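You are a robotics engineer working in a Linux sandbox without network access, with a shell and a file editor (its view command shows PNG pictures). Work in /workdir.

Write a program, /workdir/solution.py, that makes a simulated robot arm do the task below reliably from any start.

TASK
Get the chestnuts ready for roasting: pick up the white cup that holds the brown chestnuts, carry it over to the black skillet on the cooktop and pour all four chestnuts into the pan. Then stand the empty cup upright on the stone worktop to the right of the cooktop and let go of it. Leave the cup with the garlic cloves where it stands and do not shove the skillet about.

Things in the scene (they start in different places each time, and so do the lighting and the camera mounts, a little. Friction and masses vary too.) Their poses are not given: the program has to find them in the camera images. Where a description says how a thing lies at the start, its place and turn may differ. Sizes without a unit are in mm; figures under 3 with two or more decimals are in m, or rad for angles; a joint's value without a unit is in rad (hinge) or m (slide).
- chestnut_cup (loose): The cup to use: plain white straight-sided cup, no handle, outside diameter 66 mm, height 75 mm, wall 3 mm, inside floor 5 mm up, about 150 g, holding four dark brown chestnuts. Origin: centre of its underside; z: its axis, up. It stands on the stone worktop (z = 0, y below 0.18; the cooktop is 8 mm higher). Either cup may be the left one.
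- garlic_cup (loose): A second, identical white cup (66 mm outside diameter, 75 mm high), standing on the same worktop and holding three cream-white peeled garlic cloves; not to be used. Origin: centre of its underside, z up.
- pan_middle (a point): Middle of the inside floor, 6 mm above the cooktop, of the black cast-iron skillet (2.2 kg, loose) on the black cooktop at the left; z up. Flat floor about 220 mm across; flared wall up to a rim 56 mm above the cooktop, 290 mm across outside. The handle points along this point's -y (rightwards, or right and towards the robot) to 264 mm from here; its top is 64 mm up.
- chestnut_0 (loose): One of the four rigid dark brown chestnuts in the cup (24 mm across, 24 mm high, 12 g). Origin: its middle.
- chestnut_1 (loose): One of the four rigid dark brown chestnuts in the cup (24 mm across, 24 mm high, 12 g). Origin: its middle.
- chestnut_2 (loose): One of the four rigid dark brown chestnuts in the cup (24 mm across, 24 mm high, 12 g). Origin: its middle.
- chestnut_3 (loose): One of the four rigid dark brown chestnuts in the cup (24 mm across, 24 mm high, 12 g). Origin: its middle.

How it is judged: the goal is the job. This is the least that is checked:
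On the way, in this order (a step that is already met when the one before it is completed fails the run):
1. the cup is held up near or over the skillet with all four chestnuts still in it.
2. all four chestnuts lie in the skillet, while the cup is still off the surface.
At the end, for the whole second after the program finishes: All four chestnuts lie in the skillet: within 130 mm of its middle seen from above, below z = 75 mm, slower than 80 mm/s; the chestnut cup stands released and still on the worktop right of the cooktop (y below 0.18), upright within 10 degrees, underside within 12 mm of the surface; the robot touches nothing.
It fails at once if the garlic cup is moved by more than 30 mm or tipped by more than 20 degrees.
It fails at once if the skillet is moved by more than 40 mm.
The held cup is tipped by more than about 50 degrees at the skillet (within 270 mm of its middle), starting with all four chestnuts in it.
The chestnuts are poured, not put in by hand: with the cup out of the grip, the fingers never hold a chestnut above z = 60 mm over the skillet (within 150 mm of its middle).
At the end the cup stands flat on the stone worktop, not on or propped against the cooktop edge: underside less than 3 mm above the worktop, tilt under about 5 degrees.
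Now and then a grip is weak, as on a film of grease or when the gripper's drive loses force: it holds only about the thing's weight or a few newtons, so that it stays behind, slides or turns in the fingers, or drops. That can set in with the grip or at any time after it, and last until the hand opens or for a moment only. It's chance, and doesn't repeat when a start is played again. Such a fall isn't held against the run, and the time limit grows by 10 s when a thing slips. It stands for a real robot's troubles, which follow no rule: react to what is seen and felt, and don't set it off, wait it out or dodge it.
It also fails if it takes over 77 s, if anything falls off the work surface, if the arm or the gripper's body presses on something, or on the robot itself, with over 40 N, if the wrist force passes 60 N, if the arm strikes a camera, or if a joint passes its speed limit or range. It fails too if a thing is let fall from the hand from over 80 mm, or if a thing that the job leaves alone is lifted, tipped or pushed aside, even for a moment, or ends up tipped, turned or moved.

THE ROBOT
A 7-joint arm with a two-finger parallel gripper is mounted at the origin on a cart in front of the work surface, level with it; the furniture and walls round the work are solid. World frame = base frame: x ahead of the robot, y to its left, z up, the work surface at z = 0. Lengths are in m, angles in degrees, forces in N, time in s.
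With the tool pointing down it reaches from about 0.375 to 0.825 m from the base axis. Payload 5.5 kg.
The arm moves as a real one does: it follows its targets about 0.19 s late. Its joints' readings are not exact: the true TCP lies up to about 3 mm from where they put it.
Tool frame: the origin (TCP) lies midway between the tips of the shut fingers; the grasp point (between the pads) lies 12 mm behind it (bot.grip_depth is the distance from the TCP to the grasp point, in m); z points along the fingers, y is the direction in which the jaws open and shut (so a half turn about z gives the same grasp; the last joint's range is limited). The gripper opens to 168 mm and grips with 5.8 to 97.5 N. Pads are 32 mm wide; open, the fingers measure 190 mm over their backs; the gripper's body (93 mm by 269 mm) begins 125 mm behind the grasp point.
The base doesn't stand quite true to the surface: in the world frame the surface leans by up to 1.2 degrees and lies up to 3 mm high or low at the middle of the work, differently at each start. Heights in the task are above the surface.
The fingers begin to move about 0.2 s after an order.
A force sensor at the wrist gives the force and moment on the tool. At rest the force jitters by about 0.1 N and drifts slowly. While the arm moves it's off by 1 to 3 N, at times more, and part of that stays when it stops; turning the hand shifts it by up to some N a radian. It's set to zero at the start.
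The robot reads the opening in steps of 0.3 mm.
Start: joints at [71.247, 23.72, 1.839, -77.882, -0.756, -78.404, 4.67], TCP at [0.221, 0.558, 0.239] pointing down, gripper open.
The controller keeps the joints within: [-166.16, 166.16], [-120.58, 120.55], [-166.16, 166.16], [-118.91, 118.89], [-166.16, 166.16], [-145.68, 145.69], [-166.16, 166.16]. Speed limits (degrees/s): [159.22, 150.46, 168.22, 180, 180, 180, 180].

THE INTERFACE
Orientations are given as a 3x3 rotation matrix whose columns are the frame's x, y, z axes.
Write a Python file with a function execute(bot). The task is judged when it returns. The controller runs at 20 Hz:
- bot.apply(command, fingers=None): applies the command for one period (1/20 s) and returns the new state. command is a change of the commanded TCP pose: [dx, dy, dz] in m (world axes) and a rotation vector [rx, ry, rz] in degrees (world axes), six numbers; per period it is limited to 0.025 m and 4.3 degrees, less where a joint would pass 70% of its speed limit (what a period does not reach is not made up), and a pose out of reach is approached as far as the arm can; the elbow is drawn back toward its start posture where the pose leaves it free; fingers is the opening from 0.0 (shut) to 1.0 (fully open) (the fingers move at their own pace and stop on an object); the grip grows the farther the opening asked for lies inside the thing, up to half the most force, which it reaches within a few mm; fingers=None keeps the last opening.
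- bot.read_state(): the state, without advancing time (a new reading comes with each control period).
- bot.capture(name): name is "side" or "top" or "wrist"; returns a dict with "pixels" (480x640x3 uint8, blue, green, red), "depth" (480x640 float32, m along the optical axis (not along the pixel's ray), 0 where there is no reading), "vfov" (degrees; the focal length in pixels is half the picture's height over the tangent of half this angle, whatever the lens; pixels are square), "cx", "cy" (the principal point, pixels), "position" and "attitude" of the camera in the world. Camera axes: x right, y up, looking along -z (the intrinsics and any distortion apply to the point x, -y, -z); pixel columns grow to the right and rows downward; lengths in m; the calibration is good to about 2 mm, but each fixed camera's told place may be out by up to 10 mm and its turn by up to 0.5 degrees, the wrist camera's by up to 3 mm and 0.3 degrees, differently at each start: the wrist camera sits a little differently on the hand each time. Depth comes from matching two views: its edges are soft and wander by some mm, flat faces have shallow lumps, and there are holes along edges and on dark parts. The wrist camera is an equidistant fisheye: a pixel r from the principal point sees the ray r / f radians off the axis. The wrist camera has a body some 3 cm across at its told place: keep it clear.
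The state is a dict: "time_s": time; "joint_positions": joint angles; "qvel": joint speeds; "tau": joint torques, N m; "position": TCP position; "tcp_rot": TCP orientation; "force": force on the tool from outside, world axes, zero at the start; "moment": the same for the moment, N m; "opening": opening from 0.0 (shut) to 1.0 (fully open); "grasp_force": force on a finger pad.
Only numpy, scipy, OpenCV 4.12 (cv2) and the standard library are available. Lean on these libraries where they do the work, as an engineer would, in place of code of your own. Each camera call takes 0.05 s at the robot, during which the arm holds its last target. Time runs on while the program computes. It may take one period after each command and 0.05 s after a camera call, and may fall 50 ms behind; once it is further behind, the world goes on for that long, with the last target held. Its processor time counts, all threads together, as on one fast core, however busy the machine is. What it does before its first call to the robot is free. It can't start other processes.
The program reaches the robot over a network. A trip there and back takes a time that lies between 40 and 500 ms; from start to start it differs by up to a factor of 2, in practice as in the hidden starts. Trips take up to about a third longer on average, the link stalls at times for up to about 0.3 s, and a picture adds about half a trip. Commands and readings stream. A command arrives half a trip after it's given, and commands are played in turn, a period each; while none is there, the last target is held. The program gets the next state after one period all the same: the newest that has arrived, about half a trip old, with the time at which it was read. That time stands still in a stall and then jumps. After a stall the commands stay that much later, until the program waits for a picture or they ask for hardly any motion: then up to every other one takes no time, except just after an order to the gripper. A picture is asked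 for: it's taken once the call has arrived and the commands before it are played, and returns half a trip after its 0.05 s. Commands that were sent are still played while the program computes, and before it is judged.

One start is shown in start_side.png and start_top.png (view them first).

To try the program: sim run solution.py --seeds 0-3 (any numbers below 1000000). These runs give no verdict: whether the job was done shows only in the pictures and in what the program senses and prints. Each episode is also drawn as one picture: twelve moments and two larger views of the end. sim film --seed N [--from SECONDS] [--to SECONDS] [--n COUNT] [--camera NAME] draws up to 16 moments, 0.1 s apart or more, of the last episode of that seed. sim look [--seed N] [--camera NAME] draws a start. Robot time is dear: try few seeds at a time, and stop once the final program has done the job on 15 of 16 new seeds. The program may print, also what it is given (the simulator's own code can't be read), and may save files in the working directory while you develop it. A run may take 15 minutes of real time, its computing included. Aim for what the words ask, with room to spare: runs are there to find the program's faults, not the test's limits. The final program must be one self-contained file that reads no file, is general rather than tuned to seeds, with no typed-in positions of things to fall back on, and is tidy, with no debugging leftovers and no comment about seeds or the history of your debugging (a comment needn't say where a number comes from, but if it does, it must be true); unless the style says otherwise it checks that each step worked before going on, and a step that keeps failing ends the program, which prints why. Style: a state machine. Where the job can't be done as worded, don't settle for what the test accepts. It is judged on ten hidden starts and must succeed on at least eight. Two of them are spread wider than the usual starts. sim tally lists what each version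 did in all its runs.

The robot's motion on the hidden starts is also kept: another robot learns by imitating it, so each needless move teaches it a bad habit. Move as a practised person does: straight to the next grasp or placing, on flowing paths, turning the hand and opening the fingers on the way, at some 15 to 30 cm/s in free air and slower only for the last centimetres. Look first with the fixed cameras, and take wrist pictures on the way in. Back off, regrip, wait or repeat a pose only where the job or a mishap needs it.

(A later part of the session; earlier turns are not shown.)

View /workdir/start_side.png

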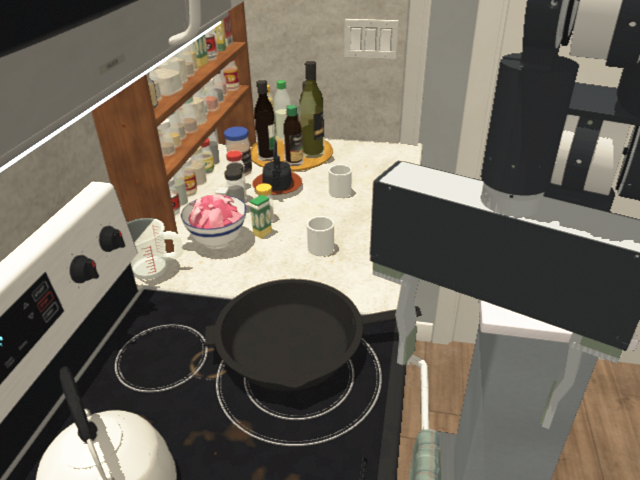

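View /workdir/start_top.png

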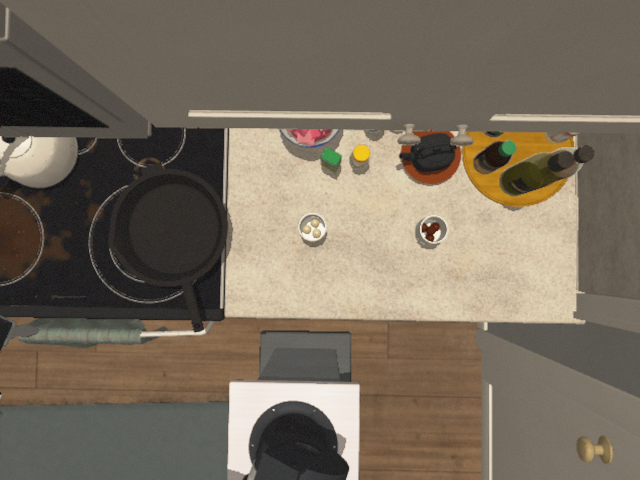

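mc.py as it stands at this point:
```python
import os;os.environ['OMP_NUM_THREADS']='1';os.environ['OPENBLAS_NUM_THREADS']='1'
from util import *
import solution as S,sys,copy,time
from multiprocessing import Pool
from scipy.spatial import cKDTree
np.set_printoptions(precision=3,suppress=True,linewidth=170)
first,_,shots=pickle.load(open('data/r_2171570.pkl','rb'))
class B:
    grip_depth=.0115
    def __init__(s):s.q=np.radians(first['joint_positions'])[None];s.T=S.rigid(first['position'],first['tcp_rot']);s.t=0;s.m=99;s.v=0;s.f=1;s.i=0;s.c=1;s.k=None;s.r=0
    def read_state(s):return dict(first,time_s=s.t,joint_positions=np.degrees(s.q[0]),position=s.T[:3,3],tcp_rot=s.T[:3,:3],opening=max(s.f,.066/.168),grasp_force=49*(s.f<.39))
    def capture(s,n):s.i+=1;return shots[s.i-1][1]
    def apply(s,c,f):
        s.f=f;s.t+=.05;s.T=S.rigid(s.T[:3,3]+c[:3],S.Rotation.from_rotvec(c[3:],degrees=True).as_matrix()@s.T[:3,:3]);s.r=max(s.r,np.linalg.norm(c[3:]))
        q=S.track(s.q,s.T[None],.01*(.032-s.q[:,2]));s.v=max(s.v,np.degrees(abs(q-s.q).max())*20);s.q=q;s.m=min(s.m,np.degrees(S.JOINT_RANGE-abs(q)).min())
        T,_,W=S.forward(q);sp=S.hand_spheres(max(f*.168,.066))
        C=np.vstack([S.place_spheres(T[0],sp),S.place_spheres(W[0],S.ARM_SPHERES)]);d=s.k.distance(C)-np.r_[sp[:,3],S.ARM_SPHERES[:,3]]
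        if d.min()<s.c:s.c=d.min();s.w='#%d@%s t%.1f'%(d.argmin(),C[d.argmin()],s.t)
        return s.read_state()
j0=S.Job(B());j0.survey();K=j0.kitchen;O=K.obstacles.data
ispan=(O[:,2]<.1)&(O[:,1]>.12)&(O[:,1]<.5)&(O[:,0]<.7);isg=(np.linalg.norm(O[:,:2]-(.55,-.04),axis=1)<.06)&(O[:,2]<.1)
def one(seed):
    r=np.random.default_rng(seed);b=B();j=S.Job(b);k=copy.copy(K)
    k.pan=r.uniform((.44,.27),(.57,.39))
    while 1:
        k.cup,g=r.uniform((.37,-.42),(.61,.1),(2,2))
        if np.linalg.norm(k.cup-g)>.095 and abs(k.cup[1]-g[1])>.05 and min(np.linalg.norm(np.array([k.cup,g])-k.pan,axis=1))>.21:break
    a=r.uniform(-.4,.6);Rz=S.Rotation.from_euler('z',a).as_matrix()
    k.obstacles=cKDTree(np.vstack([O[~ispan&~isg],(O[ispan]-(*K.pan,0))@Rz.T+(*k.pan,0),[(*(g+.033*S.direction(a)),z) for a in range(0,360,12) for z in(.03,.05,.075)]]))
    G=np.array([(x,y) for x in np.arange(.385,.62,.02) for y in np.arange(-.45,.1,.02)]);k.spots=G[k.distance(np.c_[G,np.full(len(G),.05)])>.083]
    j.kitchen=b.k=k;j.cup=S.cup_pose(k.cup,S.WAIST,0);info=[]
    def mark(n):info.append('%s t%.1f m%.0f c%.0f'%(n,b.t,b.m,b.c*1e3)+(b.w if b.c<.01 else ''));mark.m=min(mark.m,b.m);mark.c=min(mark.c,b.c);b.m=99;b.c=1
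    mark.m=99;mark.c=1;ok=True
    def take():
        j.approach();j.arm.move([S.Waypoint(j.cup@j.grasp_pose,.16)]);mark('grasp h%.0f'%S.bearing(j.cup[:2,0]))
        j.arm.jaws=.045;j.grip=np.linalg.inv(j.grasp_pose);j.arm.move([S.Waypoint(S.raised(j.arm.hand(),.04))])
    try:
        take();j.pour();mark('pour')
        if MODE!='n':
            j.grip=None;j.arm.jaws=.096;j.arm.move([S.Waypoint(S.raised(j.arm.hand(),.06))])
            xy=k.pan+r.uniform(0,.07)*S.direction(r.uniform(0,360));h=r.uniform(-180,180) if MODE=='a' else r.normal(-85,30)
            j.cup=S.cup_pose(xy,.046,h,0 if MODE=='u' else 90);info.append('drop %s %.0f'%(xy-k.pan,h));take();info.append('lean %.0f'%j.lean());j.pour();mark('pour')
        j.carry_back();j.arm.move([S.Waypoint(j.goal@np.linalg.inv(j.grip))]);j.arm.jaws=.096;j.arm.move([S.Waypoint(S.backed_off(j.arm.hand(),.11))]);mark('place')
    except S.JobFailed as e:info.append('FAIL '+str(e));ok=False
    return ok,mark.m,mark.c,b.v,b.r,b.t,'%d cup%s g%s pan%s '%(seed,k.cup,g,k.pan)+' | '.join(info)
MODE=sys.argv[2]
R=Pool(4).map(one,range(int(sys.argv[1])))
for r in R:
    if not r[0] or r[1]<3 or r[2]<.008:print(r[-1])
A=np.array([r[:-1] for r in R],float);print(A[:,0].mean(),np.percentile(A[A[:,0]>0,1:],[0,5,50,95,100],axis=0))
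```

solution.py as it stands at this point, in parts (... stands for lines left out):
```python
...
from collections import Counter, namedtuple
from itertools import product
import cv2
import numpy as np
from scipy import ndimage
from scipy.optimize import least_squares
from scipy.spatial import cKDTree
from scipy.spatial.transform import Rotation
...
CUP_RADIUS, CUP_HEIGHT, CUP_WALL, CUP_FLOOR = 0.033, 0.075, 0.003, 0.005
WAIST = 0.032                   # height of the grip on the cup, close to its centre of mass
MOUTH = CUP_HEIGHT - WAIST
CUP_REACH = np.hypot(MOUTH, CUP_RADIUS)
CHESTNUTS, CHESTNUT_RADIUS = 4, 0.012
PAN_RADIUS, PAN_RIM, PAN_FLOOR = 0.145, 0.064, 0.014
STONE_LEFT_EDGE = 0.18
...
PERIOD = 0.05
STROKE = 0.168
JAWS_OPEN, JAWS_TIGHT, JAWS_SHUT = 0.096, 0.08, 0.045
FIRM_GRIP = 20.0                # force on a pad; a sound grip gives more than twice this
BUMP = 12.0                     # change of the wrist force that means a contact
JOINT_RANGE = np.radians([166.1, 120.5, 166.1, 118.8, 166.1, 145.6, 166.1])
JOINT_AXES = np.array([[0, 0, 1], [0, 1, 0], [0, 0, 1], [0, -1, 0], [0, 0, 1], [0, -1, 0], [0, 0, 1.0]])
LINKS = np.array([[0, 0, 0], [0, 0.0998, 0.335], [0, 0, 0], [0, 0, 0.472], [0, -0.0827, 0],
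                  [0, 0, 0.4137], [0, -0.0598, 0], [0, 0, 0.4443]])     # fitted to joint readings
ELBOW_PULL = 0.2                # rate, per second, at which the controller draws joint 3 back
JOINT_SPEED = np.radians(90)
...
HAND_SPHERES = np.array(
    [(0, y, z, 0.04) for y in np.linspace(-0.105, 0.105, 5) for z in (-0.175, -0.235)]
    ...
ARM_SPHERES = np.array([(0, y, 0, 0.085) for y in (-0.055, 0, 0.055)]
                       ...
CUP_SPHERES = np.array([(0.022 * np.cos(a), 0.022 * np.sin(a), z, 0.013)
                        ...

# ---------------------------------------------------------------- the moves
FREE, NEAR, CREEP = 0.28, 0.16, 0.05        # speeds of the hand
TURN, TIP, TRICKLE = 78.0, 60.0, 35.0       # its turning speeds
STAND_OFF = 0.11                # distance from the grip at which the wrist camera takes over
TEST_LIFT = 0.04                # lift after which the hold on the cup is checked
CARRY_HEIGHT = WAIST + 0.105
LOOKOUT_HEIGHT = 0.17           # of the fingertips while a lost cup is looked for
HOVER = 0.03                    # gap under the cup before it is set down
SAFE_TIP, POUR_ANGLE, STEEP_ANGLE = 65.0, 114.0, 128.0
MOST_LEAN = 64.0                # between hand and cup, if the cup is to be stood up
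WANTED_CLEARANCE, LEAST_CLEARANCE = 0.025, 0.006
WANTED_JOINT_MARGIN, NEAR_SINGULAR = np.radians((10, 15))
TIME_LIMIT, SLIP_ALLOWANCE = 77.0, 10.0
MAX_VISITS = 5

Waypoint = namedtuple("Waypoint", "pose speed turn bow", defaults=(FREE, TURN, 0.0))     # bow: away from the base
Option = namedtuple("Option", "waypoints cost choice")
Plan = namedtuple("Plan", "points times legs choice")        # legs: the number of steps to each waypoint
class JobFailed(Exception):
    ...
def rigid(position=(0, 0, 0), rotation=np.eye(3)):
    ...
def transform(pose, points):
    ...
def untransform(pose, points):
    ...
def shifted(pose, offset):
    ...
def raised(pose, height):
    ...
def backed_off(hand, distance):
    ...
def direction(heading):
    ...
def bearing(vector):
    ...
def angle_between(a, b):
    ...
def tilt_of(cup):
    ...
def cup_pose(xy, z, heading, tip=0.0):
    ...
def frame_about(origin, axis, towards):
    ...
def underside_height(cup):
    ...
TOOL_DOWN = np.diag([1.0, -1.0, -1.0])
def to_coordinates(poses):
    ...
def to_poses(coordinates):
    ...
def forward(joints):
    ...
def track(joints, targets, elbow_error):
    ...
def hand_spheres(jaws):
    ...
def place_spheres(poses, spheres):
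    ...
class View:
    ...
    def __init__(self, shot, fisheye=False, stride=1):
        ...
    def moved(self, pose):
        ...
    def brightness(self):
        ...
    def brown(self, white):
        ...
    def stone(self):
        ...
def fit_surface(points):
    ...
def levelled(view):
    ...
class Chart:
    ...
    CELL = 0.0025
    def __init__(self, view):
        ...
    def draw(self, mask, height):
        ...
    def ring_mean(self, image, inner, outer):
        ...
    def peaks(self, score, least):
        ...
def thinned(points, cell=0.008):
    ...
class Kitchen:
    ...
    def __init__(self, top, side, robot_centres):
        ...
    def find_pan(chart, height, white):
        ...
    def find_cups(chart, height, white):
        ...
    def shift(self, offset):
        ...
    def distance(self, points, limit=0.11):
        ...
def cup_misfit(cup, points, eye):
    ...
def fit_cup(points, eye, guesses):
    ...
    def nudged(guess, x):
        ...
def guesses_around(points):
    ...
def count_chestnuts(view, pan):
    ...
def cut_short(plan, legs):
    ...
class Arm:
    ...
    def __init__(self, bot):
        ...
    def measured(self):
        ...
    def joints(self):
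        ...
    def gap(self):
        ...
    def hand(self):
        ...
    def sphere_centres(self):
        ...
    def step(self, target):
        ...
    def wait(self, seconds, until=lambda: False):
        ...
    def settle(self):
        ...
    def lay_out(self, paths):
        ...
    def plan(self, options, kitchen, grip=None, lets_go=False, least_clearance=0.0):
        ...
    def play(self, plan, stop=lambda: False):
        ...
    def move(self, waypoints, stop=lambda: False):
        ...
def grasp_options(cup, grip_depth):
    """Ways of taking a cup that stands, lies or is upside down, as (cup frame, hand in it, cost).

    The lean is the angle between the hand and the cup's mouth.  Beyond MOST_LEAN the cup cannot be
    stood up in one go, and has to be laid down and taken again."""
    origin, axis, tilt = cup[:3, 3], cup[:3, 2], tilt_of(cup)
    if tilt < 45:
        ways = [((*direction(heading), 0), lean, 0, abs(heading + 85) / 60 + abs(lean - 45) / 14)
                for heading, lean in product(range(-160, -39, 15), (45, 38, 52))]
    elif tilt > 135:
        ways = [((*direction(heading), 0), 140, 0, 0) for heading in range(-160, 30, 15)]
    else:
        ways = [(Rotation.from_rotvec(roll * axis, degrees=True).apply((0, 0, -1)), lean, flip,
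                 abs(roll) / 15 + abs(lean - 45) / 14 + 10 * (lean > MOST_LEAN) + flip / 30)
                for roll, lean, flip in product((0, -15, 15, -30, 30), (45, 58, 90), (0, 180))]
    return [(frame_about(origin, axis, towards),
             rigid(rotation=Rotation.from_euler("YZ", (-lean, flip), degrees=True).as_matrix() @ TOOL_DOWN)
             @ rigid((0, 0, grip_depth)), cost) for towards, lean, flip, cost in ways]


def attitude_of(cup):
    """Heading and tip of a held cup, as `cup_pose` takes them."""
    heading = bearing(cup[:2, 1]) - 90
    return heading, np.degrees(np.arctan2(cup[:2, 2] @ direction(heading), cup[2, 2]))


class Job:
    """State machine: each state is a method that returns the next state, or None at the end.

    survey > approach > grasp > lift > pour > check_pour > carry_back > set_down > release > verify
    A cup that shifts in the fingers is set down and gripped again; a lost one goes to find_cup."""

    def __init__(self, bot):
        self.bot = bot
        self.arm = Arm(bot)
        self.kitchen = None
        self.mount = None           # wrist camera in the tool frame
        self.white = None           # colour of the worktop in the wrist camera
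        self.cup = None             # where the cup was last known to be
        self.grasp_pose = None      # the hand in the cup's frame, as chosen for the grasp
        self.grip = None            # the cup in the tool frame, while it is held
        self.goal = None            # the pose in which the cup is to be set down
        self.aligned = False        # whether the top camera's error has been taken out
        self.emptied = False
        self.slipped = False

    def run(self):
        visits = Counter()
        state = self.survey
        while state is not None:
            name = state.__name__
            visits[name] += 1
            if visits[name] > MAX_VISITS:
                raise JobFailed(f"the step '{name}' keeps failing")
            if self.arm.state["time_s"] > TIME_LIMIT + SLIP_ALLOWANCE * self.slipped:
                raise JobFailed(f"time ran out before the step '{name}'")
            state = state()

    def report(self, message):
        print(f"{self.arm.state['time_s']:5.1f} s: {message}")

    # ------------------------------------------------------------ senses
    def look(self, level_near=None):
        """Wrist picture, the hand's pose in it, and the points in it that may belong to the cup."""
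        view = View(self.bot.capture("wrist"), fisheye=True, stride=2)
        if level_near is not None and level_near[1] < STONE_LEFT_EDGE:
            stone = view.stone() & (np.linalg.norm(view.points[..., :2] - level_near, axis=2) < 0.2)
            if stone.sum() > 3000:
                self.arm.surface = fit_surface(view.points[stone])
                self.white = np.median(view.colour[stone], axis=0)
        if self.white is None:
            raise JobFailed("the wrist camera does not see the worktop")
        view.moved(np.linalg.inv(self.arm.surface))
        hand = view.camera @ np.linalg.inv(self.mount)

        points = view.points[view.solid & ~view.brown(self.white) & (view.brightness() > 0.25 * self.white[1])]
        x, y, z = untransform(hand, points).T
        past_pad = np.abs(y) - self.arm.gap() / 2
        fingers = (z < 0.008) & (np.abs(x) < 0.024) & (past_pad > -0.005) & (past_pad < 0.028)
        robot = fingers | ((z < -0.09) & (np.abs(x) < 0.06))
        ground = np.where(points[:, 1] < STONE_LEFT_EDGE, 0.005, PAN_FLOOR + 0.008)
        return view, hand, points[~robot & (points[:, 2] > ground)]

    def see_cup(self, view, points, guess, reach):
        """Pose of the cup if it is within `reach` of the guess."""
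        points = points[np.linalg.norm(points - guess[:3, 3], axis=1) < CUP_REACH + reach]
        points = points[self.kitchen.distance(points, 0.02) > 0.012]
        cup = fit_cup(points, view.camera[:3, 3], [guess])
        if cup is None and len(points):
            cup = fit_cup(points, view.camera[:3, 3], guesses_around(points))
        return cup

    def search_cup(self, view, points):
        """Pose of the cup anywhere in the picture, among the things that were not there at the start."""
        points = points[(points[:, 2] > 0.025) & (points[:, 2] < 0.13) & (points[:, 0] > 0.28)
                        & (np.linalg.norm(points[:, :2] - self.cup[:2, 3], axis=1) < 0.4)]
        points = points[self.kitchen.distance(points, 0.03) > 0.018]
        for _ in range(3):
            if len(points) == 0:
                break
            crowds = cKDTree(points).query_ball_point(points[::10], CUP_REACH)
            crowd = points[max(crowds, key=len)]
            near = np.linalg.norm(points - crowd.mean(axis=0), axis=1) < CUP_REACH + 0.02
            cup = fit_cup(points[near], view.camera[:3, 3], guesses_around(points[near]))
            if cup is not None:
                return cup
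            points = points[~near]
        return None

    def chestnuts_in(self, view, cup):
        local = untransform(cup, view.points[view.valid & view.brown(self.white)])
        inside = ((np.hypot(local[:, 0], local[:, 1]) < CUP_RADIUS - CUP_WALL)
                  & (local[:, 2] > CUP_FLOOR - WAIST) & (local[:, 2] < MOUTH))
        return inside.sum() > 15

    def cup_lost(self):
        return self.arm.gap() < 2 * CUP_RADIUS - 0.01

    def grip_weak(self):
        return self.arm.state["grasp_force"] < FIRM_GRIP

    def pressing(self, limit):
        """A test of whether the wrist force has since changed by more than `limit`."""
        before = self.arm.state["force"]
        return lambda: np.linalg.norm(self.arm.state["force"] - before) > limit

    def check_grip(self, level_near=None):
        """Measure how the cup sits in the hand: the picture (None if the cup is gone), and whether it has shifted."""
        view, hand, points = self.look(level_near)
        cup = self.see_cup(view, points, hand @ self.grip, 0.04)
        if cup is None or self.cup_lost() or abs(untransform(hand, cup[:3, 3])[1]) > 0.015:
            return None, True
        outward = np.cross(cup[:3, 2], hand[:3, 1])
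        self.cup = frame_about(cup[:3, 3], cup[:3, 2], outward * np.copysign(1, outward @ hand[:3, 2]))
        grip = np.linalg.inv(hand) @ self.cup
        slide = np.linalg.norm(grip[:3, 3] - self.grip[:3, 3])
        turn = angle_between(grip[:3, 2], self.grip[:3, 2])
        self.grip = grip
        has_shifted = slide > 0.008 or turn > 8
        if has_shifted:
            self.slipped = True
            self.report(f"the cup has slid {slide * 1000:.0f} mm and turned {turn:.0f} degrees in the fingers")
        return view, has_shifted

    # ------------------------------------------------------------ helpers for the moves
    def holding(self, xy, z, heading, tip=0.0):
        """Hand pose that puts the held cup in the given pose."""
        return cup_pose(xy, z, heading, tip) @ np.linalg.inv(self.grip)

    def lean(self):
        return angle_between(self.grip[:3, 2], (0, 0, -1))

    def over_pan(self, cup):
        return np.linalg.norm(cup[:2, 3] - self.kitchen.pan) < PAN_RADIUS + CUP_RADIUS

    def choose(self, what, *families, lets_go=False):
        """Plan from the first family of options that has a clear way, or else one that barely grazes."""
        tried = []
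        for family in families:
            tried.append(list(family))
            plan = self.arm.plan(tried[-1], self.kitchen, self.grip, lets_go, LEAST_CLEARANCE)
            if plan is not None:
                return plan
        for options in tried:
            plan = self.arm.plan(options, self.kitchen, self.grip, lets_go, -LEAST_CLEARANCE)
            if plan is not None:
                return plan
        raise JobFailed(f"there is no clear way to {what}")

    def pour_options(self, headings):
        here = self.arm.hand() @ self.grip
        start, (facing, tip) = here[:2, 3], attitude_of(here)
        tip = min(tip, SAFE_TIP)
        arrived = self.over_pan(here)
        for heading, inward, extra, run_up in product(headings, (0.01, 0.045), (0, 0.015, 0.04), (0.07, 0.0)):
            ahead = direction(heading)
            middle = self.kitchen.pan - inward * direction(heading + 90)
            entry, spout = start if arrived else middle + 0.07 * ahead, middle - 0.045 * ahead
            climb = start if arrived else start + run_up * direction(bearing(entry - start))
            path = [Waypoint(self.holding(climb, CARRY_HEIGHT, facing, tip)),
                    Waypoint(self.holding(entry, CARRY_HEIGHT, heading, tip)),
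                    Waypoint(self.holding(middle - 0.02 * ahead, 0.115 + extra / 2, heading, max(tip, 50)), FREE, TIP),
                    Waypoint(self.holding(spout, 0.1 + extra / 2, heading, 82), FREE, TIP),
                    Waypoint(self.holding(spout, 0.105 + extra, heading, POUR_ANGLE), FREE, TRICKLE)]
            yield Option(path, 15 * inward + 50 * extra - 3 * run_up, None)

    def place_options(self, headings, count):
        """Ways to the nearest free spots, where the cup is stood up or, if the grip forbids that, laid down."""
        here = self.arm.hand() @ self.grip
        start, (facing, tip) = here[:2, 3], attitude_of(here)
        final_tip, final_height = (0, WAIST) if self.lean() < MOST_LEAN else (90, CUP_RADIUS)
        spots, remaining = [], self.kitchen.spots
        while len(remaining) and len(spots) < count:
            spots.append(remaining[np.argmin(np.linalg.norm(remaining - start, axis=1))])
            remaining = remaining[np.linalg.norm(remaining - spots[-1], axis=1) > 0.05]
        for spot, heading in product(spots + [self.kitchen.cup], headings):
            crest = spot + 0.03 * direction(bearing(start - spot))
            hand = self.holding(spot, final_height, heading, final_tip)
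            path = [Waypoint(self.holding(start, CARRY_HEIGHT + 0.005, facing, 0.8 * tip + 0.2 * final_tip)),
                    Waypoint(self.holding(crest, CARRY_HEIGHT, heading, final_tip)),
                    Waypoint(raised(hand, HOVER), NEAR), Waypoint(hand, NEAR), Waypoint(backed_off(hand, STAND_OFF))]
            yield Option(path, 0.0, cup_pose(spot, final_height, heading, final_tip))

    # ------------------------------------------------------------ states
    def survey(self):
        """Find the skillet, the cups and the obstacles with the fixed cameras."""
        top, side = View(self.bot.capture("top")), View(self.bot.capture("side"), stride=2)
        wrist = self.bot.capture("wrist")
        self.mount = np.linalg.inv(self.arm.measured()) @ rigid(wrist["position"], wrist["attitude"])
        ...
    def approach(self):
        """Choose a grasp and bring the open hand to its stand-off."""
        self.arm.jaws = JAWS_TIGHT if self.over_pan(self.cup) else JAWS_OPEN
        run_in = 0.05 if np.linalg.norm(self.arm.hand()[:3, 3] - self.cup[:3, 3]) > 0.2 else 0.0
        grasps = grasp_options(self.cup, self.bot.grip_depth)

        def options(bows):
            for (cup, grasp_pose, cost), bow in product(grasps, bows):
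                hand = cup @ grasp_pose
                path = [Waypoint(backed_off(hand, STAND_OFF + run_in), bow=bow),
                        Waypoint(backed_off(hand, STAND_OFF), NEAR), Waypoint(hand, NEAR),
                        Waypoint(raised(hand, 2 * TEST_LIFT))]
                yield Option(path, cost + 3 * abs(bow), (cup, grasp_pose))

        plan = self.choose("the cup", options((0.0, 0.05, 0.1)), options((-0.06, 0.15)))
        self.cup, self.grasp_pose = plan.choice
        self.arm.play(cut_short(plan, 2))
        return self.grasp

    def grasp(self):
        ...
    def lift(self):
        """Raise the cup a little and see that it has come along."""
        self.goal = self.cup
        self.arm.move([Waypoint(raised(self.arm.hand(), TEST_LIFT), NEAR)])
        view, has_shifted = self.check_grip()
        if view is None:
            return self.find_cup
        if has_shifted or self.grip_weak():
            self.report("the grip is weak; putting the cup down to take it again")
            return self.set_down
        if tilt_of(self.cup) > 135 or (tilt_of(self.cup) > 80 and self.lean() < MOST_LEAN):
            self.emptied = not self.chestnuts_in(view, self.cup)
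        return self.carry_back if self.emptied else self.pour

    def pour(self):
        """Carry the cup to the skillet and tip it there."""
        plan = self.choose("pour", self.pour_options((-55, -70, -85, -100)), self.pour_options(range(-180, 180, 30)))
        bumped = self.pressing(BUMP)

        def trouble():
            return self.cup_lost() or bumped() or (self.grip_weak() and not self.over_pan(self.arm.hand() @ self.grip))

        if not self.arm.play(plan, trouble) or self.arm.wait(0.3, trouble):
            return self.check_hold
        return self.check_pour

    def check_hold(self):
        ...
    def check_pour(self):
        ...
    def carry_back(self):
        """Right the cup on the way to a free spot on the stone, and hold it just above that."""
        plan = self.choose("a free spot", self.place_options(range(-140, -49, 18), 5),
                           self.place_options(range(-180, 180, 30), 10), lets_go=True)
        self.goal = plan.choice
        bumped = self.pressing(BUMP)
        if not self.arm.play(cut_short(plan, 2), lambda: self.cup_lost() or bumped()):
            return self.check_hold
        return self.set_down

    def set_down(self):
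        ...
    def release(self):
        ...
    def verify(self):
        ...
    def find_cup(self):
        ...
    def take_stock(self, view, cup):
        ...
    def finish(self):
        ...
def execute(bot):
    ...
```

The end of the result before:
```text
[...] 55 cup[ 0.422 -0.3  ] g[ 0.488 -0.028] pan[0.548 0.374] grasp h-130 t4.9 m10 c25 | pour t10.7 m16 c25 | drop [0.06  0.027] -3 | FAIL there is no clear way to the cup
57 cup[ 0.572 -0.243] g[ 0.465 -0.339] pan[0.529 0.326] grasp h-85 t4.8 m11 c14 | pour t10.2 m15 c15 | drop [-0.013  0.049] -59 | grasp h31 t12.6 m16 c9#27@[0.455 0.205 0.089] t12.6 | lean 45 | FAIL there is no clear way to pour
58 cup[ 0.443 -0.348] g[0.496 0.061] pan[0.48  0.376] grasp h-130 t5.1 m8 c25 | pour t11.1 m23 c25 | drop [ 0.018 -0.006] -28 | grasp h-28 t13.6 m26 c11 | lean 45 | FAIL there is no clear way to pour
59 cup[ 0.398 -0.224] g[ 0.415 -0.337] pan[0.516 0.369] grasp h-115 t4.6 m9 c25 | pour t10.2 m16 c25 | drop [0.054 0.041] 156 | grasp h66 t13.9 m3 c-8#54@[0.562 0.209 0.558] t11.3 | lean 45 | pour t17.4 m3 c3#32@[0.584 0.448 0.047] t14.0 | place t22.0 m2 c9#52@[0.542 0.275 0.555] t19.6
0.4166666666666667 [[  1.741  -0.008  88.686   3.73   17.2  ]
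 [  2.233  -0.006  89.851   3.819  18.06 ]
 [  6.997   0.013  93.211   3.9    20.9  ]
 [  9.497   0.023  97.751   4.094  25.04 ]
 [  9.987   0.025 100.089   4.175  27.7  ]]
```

```bash
cd /workdir; python3 - <<'E'
s=open('solution.py').read()
def rep(a,b):
    global s
    assert s.count(a)==1,(s.count(a),a)
    s=s.replace(a,b)
i=s.index("    def pour_options");j=s.index("    # ------------------------------------------------------------ states")
s=s[:i]+'''    def pour_options(self, headings, offsets):
        """Ways to the skillet and into the tipped pose, `offsets` from its middle towards the robot."""
        here = self.arm.hand() @ self.grip
        start, (facing, tip) = here[:2, 3], attitude_of(here)
        arrived = self.over_pan(here)
        if arrived:
            headings, run_ups = (*headings, facing), (0.0,)
        else:
            tip, run_ups = min(tip, SAFE_TIP), (0.07, 0.0)
        for heading, offset, extra, run_up in product(headings, offsets, (0, 0.015, 0.04), run_ups):
            ahead = direction(heading)
            middle = self.kitchen.pan - offset * direction(bearing(self.kitchen.pan) / 2)
            spout = middle - 0.045 * ahead
            entry, height = (middle, POUR_HEIGHT) if arrived else (middle + 0.07 * ahead, CARRY_HEIGHT)
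            climb = start + run_up * direction(bearing(entry - start))
            halfway = self.holding(middle - 0.02 * ahead, (height + POUR_HEIGHT) / 2, heading, max(tip, 50))
            path = [Waypoint(self.holding(climb, height, facing, tip)),
                    Waypoint(self.holding(entry, height, heading, tip)),
                    Waypoint(halfway, FREE, TIP),
                    Waypoint(self.holding(spout, POUR_HEIGHT + extra / 2, heading, max(tip, 82)), FREE, TIP),
                    Waypoint(self.holding(spout, POUR_HEIGHT + extra + 0.005, heading, POUR_ANGLE), FREE, TRICKLE)]
            yield Option(path, 15 * offset + 50 * extra - 3 * run_up, None)

    def place_options(self, headings, bows, count):
        """Ways to the nearest free spots, where the cup is stood up or, if the grip forbids that, laid down."""
        here = self.arm.hand() @ self.grip
        start, (facing, tip) = here[:2, 3], attitude_of(here)
        final_tip, final_height = (0, WAIST) if self.lean() < MOST_LEAN else (90, CUP_RADIUS)
        spots, remaining = [], self.kitchen.spots
        while len(remaining) and len(spots) < count:
            spots.append(remaining[np.argmin(np.linalg.norm(remaining - start, axis=1))])
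            remaining = remaining[np.linalg.norm(remaining - spots[-1], axis=1) > 0.05]
        clear = self.holding(start, CARRY_HEIGHT + 0.005, facing, tip - np.clip(tip - 80, 0, 25))
        for spot, heading, bow in product(spots + [self.kitchen.cup], headings, bows):
            crest = self.holding(spot + 0.03 * direction(bearing(start - spot)), CARRY_HEIGHT, heading, final_tip)
            hand = self.holding(spot, final_height, heading, final_tip)
            path = [Waypoint(clear), Waypoint(crest, bow=bow), Waypoint(raised(hand, HOVER), NEAR),
                    Waypoint(hand, NEAR), Waypoint(backed_off(hand, STAND_OFF))]
            yield Option(path, 5 * abs(bow), cup_pose(spot, final_height, heading, final_tip))

'''+s[j:]
rep("self.pour_options((-55, -70, -85, -100)), self.pour_options(range(-180, 180, 30)))","self.pour_options((-55, -70, -85, -100), (0.01, 0.045)),\n                           self.pour_options(range(-180, 180, 20), (0.0, 0.06)))")
rep("range(-140, -49, 18), 5)","range(-140, -49, 18), (0.0, -0.05), 5)")
rep("range(-180, 180, 30), 10)","range(-180, 180, 24), (0.0, -0.1), 10)")
rep("LOOKOUT_HEIGHT =","POUR_HEIGHT = 0.1\nLOOKOUT_HEIGHT =")
rep("options((-0.06, 0.15))","options((-0.05, -0.1, 0.15))")
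rep("for roll, lean, flip in product((0, -15, 15, -30, 30), (45, 58, 90), (0, 180))","for roll, lean, flip in product((0, -15, 15, -30, 30), (45, 58, 90), (0, 180))")
open('solution.py','w').write(s)
E
sed -i "s/if not r\[0\] or r\[1\]<3 or r\[2\]<.008:print(r\[-1\])/if not r[0] or r[1]<1.5 or r[2]<(.008 if MODE=='n' else -.003):print(r[-1] if MODE=='n' else r[-1].split('|',2)[-1])/" mc.py
python3 mc.py 60 l;python3 mc.py 60 a; python3 mc.py 200 n
```

```text
 drop [-0.049 -0.014] -123 | grasp h147 t13.9 m3 c19 | lean 58 | FAIL there is no clear way to pour
 drop [ 0.008 -0.009] -78 | grasp h-78 t13.4 m22 c24 | lean 45 | pour t15.6 m32 c25 | FAIL there is no clear way to a free spot
 drop [0.003 0.001] -36 | grasp h54 t13.1 m17 c8#25@[0.585 0.226 0.082] t13.1 | lean 45 | pour t15.9 m46 c9#25@[0.585 0.226 0.084] t13.2 | FAIL there is no clear way to a free spot
 drop [-0.01  -0.021] -40 | grasp h50 t12.5 m17 c19 | lean 45 | pour t14.9 m39 c25 | FAIL there is no clear way to a free spot
 drop [0.02  0.016] -43 | grasp h47 t11.1 m13 c16 | lean 45 | pour t13.5 m42 c19 | FAIL there is no clear way to a free spot
 drop [0.005 0.   ] -9 | grasp h81 t14.0 m2 c-6#52@[0.788 0.093 0.376] t9.5 | lean 90 | pour t17.2 m17 c21 | place t20.5 m12 c25
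 drop [ 0.009 -0.003] -140 | grasp h130 t14.4 m1 c21 | lean 58 | FAIL there is no clear way to pour
 drop [ 0. -0.] -68 | grasp h22 t12.8 m18 c22 | lean 45 | pour t15.2 m27 c23 | FAIL there is no clear way to a free spot
 drop [-0.049  0.01 ] -111 | grasp h159 t10.4 m8 c8#47@[0.454 0.337 0.049] t10.3 | lean 45 | FAIL there is no clear way to pour
 drop [-0.04   0.006] 0 | grasp h90 t14.3 m13 c16 | lean 45 | pour t17.3 m35 c17 | FAIL there is no clear way to a free spot
 drop [ 0.008 -0.002] -60 | grasp h30 t13.4 m18 c22 | lean 45 | pour t15.9 m34 c23 | FAIL there is no clear way to a free spot
 drop [-0.003  0.   ] -58 | grasp h32 t10.6 m15 c24 | lean 45 | pour t12.9 m24 c25 | place t17.0 m3 c-3#54@[0.605 0.153 0.527] t13.5
 drop [-0.003 -0.015] -60 | grasp h30 t13.4 m14 c20 | lean 45 | pour t15.7 m28 c25 | FAIL there is no clear way to a free spot
 drop [-0.011 -0.004] -59 | grasp h31 t11.0 m17 c25 | lean 45 | pour t13.3 m24 c25 | FAIL there is no clear way to a free spot
 drop [-0.065 -0.014] -99 | grasp h171 t13.8 m18 c-3#0@[0.615 0.226 0.094] t13.8 | lean 45 | pour t16.4 m10 c-3#0@[0.615 0.226 0.095] t13.8 | place t20.4 m11 c19
 drop [0.026 0.004] -105 | grasp h165 t12.8 m10 c22 | lean 45 | FAIL there is no clear way to pour
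 drop [-0.016 -0.024] -122 | grasp h148 t11.1 m2 c25 | lean 58 | FAIL there is no clear way to pour
 drop [0.002 0.004] -40 | grasp h50 t11.4 m15 c17 | lean 45 | pour t13.9 m45 c20 | FAIL there is no clear way to a free spot
 drop [-0.032  0.013] -58 | grasp h-58 t11.2 m17 c22 | lean 45 | pour t13.3 m33 c25 | FAIL there is no clear way to a free spot
 drop [-0.016  0.009] -48 | grasp h42 t11.1 m20 c20 | lean 45 | pour t13.6 m31 c22 | place t17.6 m8 c-8#54@[0.586 0.121 0.545] t14.3
 drop [-0.054 -0.004] -69 | grasp h-69 t11.1 m20 c12 | lean 45 | pour t13.4 m29 c19 | FAIL there is no clear way to a free spot
 drop [-0.07  -0.004] -142 | grasp h-52 t15.1 m10 c-4#47@[0.382 0.368 0.034] t14.8 | lean 90 | pour t21.1 m10 c0#48@[0.385 0.365 0.047] t15.2 | place t24.4 m11 c25
 drop [-0.032  0.022] -80 | grasp h10 t10.2 m11 c25 | lean 45 | pour t12.6 m12 c25 | place t16.5 m9 c-5#54@[0.57  0.205 0.546] t13.3
 drop [0.    0.001] -68 | grasp h22 t13.6 m18 c22 | lean 45 | pour t16.0 m21 c23 | place t20.0 m7 c-4#54@[0.606 0.175 0.53 ] t16.6
 drop [0.06  0.027] -28 | grasp h62 t14.0 m14 c7#37@[0.637 0.435 0.064] t14.0 | lean 90 | FAIL there is no clear way to pour
 drop [-0.013  0.049] -61 | grasp h29 t12.5 m17 c10#27@[0.446 0.208 0.089] t12.5 | lean 45 | pour t15.0 m28 c11 | FAIL there is no clear way to a free spot
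0.6833333333333333 [[ 1.984 -0.008 83.707  3.625 16.45 ]
 [ 3.096 -0.005 89.776  3.686 16.9  ]
 [ 7.246  0.009 92.556  3.9   19.35 ]
 [11.466  0.023 94.618  4.041 20.45 ]
 [13.613  0.025 95.501  4.177 24.35 ]]
 drop [-0.049 -0.014] 157 | grasp h-113 t16.4 m3 c22 | lean 58 | FAIL there is no clear way to pour
 drop [-0.027 -0.009] -170 | grasp h-170 t14.4 m13 c9#54@[0.622 0.567 0.502] t10.8 | lean 90 | pour t16.5 m6 c25 | FAIL there is no clear way to a free spot
 drop [-0.001 -0.011] -139 | grasp h131 t12.4 m1 c17 | lean 58 | FAIL there is no clear way to pour
 drop [0.003 0.001] 180 | grasp h90 t16.4 m5 c-3#52@[0.544 0.231 0.571] t15.4 | lean 90 | pour t18.8 m7 c25 | place t24.3 m6 c9#52@[0.537 0.346 0.574] t19.6
 drop [-0.01  -0.021] -136 | grasp h134 t12.8 m9 c13 | lean 58 | FAIL there is no clear way to pour
 drop [ 0. -0.] 175 | grasp h85 t16.4 m6 c-2#54@[0.621 0.554 0.513] t12.7 | lean 90 | pour t18.8 m10 c25 | FAIL there is no clear way to a free spot
 drop [-0.056 -0.02 ] 159 | grasp h-111 t15.5 m10 c13 | lean 58 | FAIL there is no clear way to pour
 drop [0.037 0.021] 179 | grasp h-91 t14.4 m8 c1#52@[0.781 0.094 0.368] t10.4 | lean 58 | FAIL there is no clear way to pour
 drop [-0.04   0.006] -136 | grasp h134 t14.0 m1 c11 | lean 58 | FAIL there is no clear way to pour
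 drop [-0.024 -0.065] -18 | grasp h72 t12.5 m12 c-6#43@[0.445 0.203 0.053] t12.2 | lean 58 | pour t15.1 m27 c-3#49@[0.464 0.205 0.051] t12.5 | place t19.5 m6 c2#54@[0.575 0.336 0.547] t15.7
 drop [-0.003  0.   ] -61 | grasp h-61 t10.6 m15 c22 | lean 45 | pour t12.7 m30 c25 | place t16.6 m16 c-4#54@[0.602 0.148 0.53 ] t13.3
 drop [-0.004  0.013] 160 | grasp h-110 t15.4 m10 c25 | lean 58 | FAIL there is no clear way to pour
 drop [-0.065 -0.014] 103 | grasp h103 t15.1 m18 c-4#42@[0.44  0.356 0.037] t14.9 | lean 45 | pour t17.4 m23 c2#42@[0.447 0.357 0.037] t15.1 | place t22.6 m7 c16
 drop [-0.006  0.005] 33 | grasp h123 t12.9 m12 c17 | lean 58 | pour t15.4 m10 c20 | place t20.6 m2 c-4#11@[0.543 0.061 0.083] t20.0
 drop [ 0.012 -0.002] -71 | grasp h19 t11.8 m21 c21 | lean 45 | pour t14.2 m27 c22 | FAIL there is no clear way to a free spot
 drop [ 0.018 -0.051] -173 | FAIL there is no clear way to the cup
 drop [ 0.059 -0.037] -138 | grasp h132 t12.3 m1 c-6#32@[0.537 0.312 0.034] t12.3 | lean 58 | FAIL there is no clear way to pour
 drop [-0.016 -0.024] 156 | grasp h-114 t13.2 m3 c25 | lean 58 | FAIL there is no clear way to pour
 drop [0.002 0.004] -141 | grasp h129 t11.8 m10 c17 | lean 58 | FAIL there is no clear way to pour
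 drop [-0.032  0.013] -6 | grasp h-96 t12.1 m17 c9#56@[0.612 0.156 0.515] t10.3 | lean 58 | pour t14.4 m28 c18 | FAIL there is no clear way to a free spot
 drop [-0.022  0.036] 44 | FAIL there is no clear way to the cup
 drop [ 0.027 -0.011] 154 | grasp h-116 t15.0 m7 c25 | lean 58 | FAIL there is no clear way to pour
 drop [-0.006  0.001] -44 | grasp h46 t11.9 m15 c23 | lean 45 | pour t14.2 m36 c24 | FAIL there is no clear way to a free spot
 drop [-0.07  -0.004] -140 | grasp h130 t12.6 m8 c0#47@[0.381 0.366 0.053] t12.6 | lean 90 | FAIL there is no clear way to pour
 drop [0.    0.001] 161 | grasp h-109 t16.6 m11 c25 | lean 58 | FAIL there is no clear way to pour
 drop [0.06  0.027] -3 | FAIL there is no clear way to the cup
 drop [-0.013  0.049] -59 | grasp h31 t12.5 m17 c9#27@[0.455 0.205 0.089] t12.5 | lean 45 | pour t15.0 m30 c10#27@[0.455 0.205 0.09 ] t12.6 | FAIL there is no clear way to a free spot
 drop [ 0.018 -0.006] -28 | grasp h-28 t13.6 m26 c11 | lean 45 | pour t15.7 m34 c25 | FAIL there is no clear way to a free spot
 drop [0.054 0.041] 156 | grasp h66 t13.8 m5 c-4#32@[0.585 0.455 0.049] t13.8 | lean 58 | pour t16.5 m7 c1#37@[0.595 0.441 0.057] t13.9 | place t21.2 m5 c7#52@[0.579 0.093 0.531] t18.7
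0.6166666666666667 [[ 2.211 -0.006 83.176  3.772 16.25 ]
 [ 2.663 -0.004 89.501  3.876 16.91 ]
 [ 6.113  0.012 92.592  3.9   19.95 ]
 [ 8.956  0.023 94.31   4.078 24.09 ]
 [14.044  0.025 94.679  4.217 25.35 ]]
40 cup[ 0.596 -0.389] g[0.536 0.06 ] pan[0.535 0.353] grasp h-85 t5.3 m7 c4#10@[ 0.712 -0.275  0.123] t5.3 | pour t11.3 m17 c5#10@[ 0.712 -0.275  0.125] t5.3 | place t15.0 m16 c24
73 cup[0.434 0.092] g[ 0.423 -0.403] pan[0.504 0.306] grasp h-100 t4.1 m13 c5#48@[0.384 0.119 0.063] t3.8 | pour t8.2 m16 c-6#47@[0.394 0.089 0.069] t4.3 | place t12.0 m14 c25
129 cup[0.417 0.081] g[ 0.381 -0.091] pan[0.49  0.298] grasp h-100 t4.0 m13 c24 | FAIL there is no clear way to pour
182 cup[ 0.507 -0.289] g[0.53  0.087] pan[0.462 0.308] grasp h-115 t4.9 m11 c25 | pour t10.4 m22 c15 | place t14.5 m3 c8#54@[0.593 0.174 0.524] t11.0
0.995 [[ 3.079 -0.006 75.655  3.406 11.55 ]
 [ 5.051  0.012 84.792  3.744 11.845]
 [ 8.966  0.021 92.676  3.9   13.45 ]
 [13.462  0.025 93.795  3.9   15.205]
 [14.554  0.025 94.734  3.9   16.6  ]]
```

```bash
cd /workdir; python3 - <<'E'
s=open('solution.py').read()
def rep(a,b):
    global s
    assert s.count(a)==1,(s.count(a),a)
    s=s.replace(a,b)
rep('''        start, (facing, tip) = here[:2, 3], attitude_of(here)
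        final_tip''','''        start, (_, tip) = here[:2, 3], attitude_of(here)
        final_tip''')
rep('''        clear = self.holding(start, CARRY_HEIGHT + 0.005, facing, tip - np.clip(tip - 80, 0, 25))
''','''        eased = here @ cup_pose((0, 0), 0, 0, -np.clip(tip - 90, 0, 25))
        clear = raised(eased, CARRY_HEIGHT + 0.005 - here[2, 3]) @ np.linalg.inv(self.grip)
''')
rep('''path = [Waypoint(clear), Waypoint(crest, bow=bow), Waypoint(raised(hand, HOVER), NEAR),
                    Waypoint(hand, NEAR), Waypoint(backed_off(hand, STAND_OFF))]''','''path = [Waypoint(shifted(clear, (bow, 0, 0))), Waypoint(crest, bow=bow / 2),
                    Waypoint(raised(hand, HOVER), NEAR), Waypoint(hand, NEAR), Waypoint(backed_off(hand, STAND_OFF))]''')
rep("(0.0, -0.05), 5)","(0.0, -0.04), 5)")
rep("(0.0, -0.1), 10)","(0.0, -0.07, -0.12), 7)")
rep('''            climb = start + run_up * direction(bearing(entry - start))
''','''            climb = shifted(self.arm.hand(), (*run_up * direction(bearing(entry - start)), height - here[2, 3]))
''')
rep('''[Waypoint(self.holding(climb, height, facing, tip)),
                    Waypoint(self.holding(entry, height, heading, tip)),
                    Waypoint(halfway''','''[Waypoint(climb), Waypoint(self.holding(entry, height, heading, tip)), Waypoint(halfway''')
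rep('''        else:
            tip, run_ups = min(tip, SAFE_TIP), (0.07, 0.0)
''','''        else:
            run_ups = (0.07, 0.0)
''')
rep("SAFE_TIP, POUR_ANGLE, STEEP_ANGLE = 65.0, 114.0, 128.0","POUR_ANGLE, STEEP_ANGLE = 114.0, 128.0")
rep('''        return self.carry_back if self.emptied else self.pour
''','''        would_spill = tilt_of(self.cup) > 45 and not self.over_pan(self.cup)
        return self.carry_back if self.emptied or would_spill else self.pour
''')
open('solution.py','w').write(s)
E
python3 mc.py 60 l;python3 mc.py 60 a | tail -6; python3 mc.py 200 n
python3 - <<'E'
import re
s=open('mc.py').read().split("MODE=sys")[0].replace("    except S.JobFailed as e:","    except S.JobFailed as e:\n        o=k.obstacles.data;print(o[(np.linalg.norm(o[:,:2]-k.cup,axis=1)<.075)&(o[:,2]<.2)][::3],a)\n    except KeyError as e:")
MODE='n';exec(s);one(129)
E
```

```text
 drop [0.005 0.   ] -9 | grasp h81 t14.0 m2 c-6#52@[0.788 0.093 0.376] t9.5 | lean 90 | pour t17.3 m17 c25 | place t20.6 m11 c25
 drop [ 0.009 -0.003] -140 | grasp h130 t14.4 m1 c21 | lean 58 | pour t17.4 m1 c24 | place t21.2 m8 c16
 drop [-0.065 -0.014] -99 | grasp h171 t13.8 m18 c-3#0@[0.615 0.226 0.094] t13.8 | lean 45 | pour t16.3 m11 c-3#0@[0.615 0.226 0.095] t13.8 | place t20.1 m10 c19
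 drop [-0.07  -0.004] -142 | grasp h-52 t15.1 m10 c-4#47@[0.382 0.368 0.034] t14.8 | lean 90 | pour t20.7 m10 c0#48@[0.385 0.365 0.047] t15.2 | place t24.0 m12 c25
1.0 [[ 1.    -0.006 85.292  3.496 16.3  ]
 [ 2.224 -0.002 89.472  3.761 16.645]
 [ 7.848  0.014 92.828  3.9   19.075]
 [11.481  0.023 94.517  3.907 21.155]
 [13.613  0.025 95.12   4.177 24.   ]]
 drop [0.054 0.041] 156 | grasp h66 t13.8 m5 c-4#32@[0.585 0.455 0.049] t13.8 | lean 58 | pour t16.2 m7 c1#37@[0.595 0.441 0.057] t13.9 | place t20.2 m7 c25
0.95 [[ 0.88  -0.006 82.197  3.791 16.   ]
 [ 1.198 -0.004 87.718  3.855 17.28 ]
 [ 6.277  0.012 92.321  3.9   20.15 ]
 [11.048  0.024 93.788  4.084 23.79 ]
 [14.349  0.025 97.444  4.217 25.35 ]]
40 cup[ 0.596 -0.389] g[0.536 0.06 ] pan[0.535 0.353] grasp h-85 t5.3 m7 c4#10@[ 0.712 -0.275  0.123] t5.3 | pour t11.3 m17 c5#10@[ 0.712 -0.275  0.125] t5.3 | place t15.0 m16 c24
73 cup[0.434 0.092] g[ 0.423 -0.403] pan[0.504 0.306] grasp h-100 t4.1 m13 c5#48@[0.384 0.119 0.063] t3.8 | pour t8.2 m16 c-6#47@[0.394 0.089 0.069] t4.3 | place t12.0 m14 c25
129 cup[0.417 0.081] g[ 0.381 -0.091] pan[0.49  0.298] grasp h-100 t4.0 m13 c24 | FAIL there is no clear way to pour
0.995 [[ 3.64  -0.006 79.449  3.406 11.55 ]
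 [ 5.476  0.014 84.342  3.729 11.75 ]
 [ 9.039  0.022 92.308  3.9   13.4  ]
 [13.514  0.025 93.448  3.9   14.955]
 [15.839  0.025 94.956  3.9   16.55 ]]
[[0.411 0.093 0.049]
 [0.414 0.099 0.057]
 [0.405 0.115 0.06 ]
 [0.427 0.146 0.06 ]
 [0.424 0.155 0.06 ]
 [0.401 0.075 0.064]
 [0.405 0.088 0.066]
 [0.403 0.095 0.067]
 [0.419 0.105 0.066]
 [0.411 0.109 0.065]
 [0.404 0.107 0.066]
 [0.422 0.124 0.067]
 [0.411 0.127 0.061]
 [0.431 0.141 0.066]
 [0.421 0.143 0.067]
 [0.424 0.151 0.066]
 [0.403 0.078 0.069]
 [0.407 0.085 0.072]
 [0.402 0.093 0.074]
 [0.399 0.098 0.068]
 [0.418 0.112 0.07 ]
 [0.428 0.127 0.068]
 [0.429 0.134 0.068]
 [0.429 0.153 0.069]] 0.5346132310624019
```

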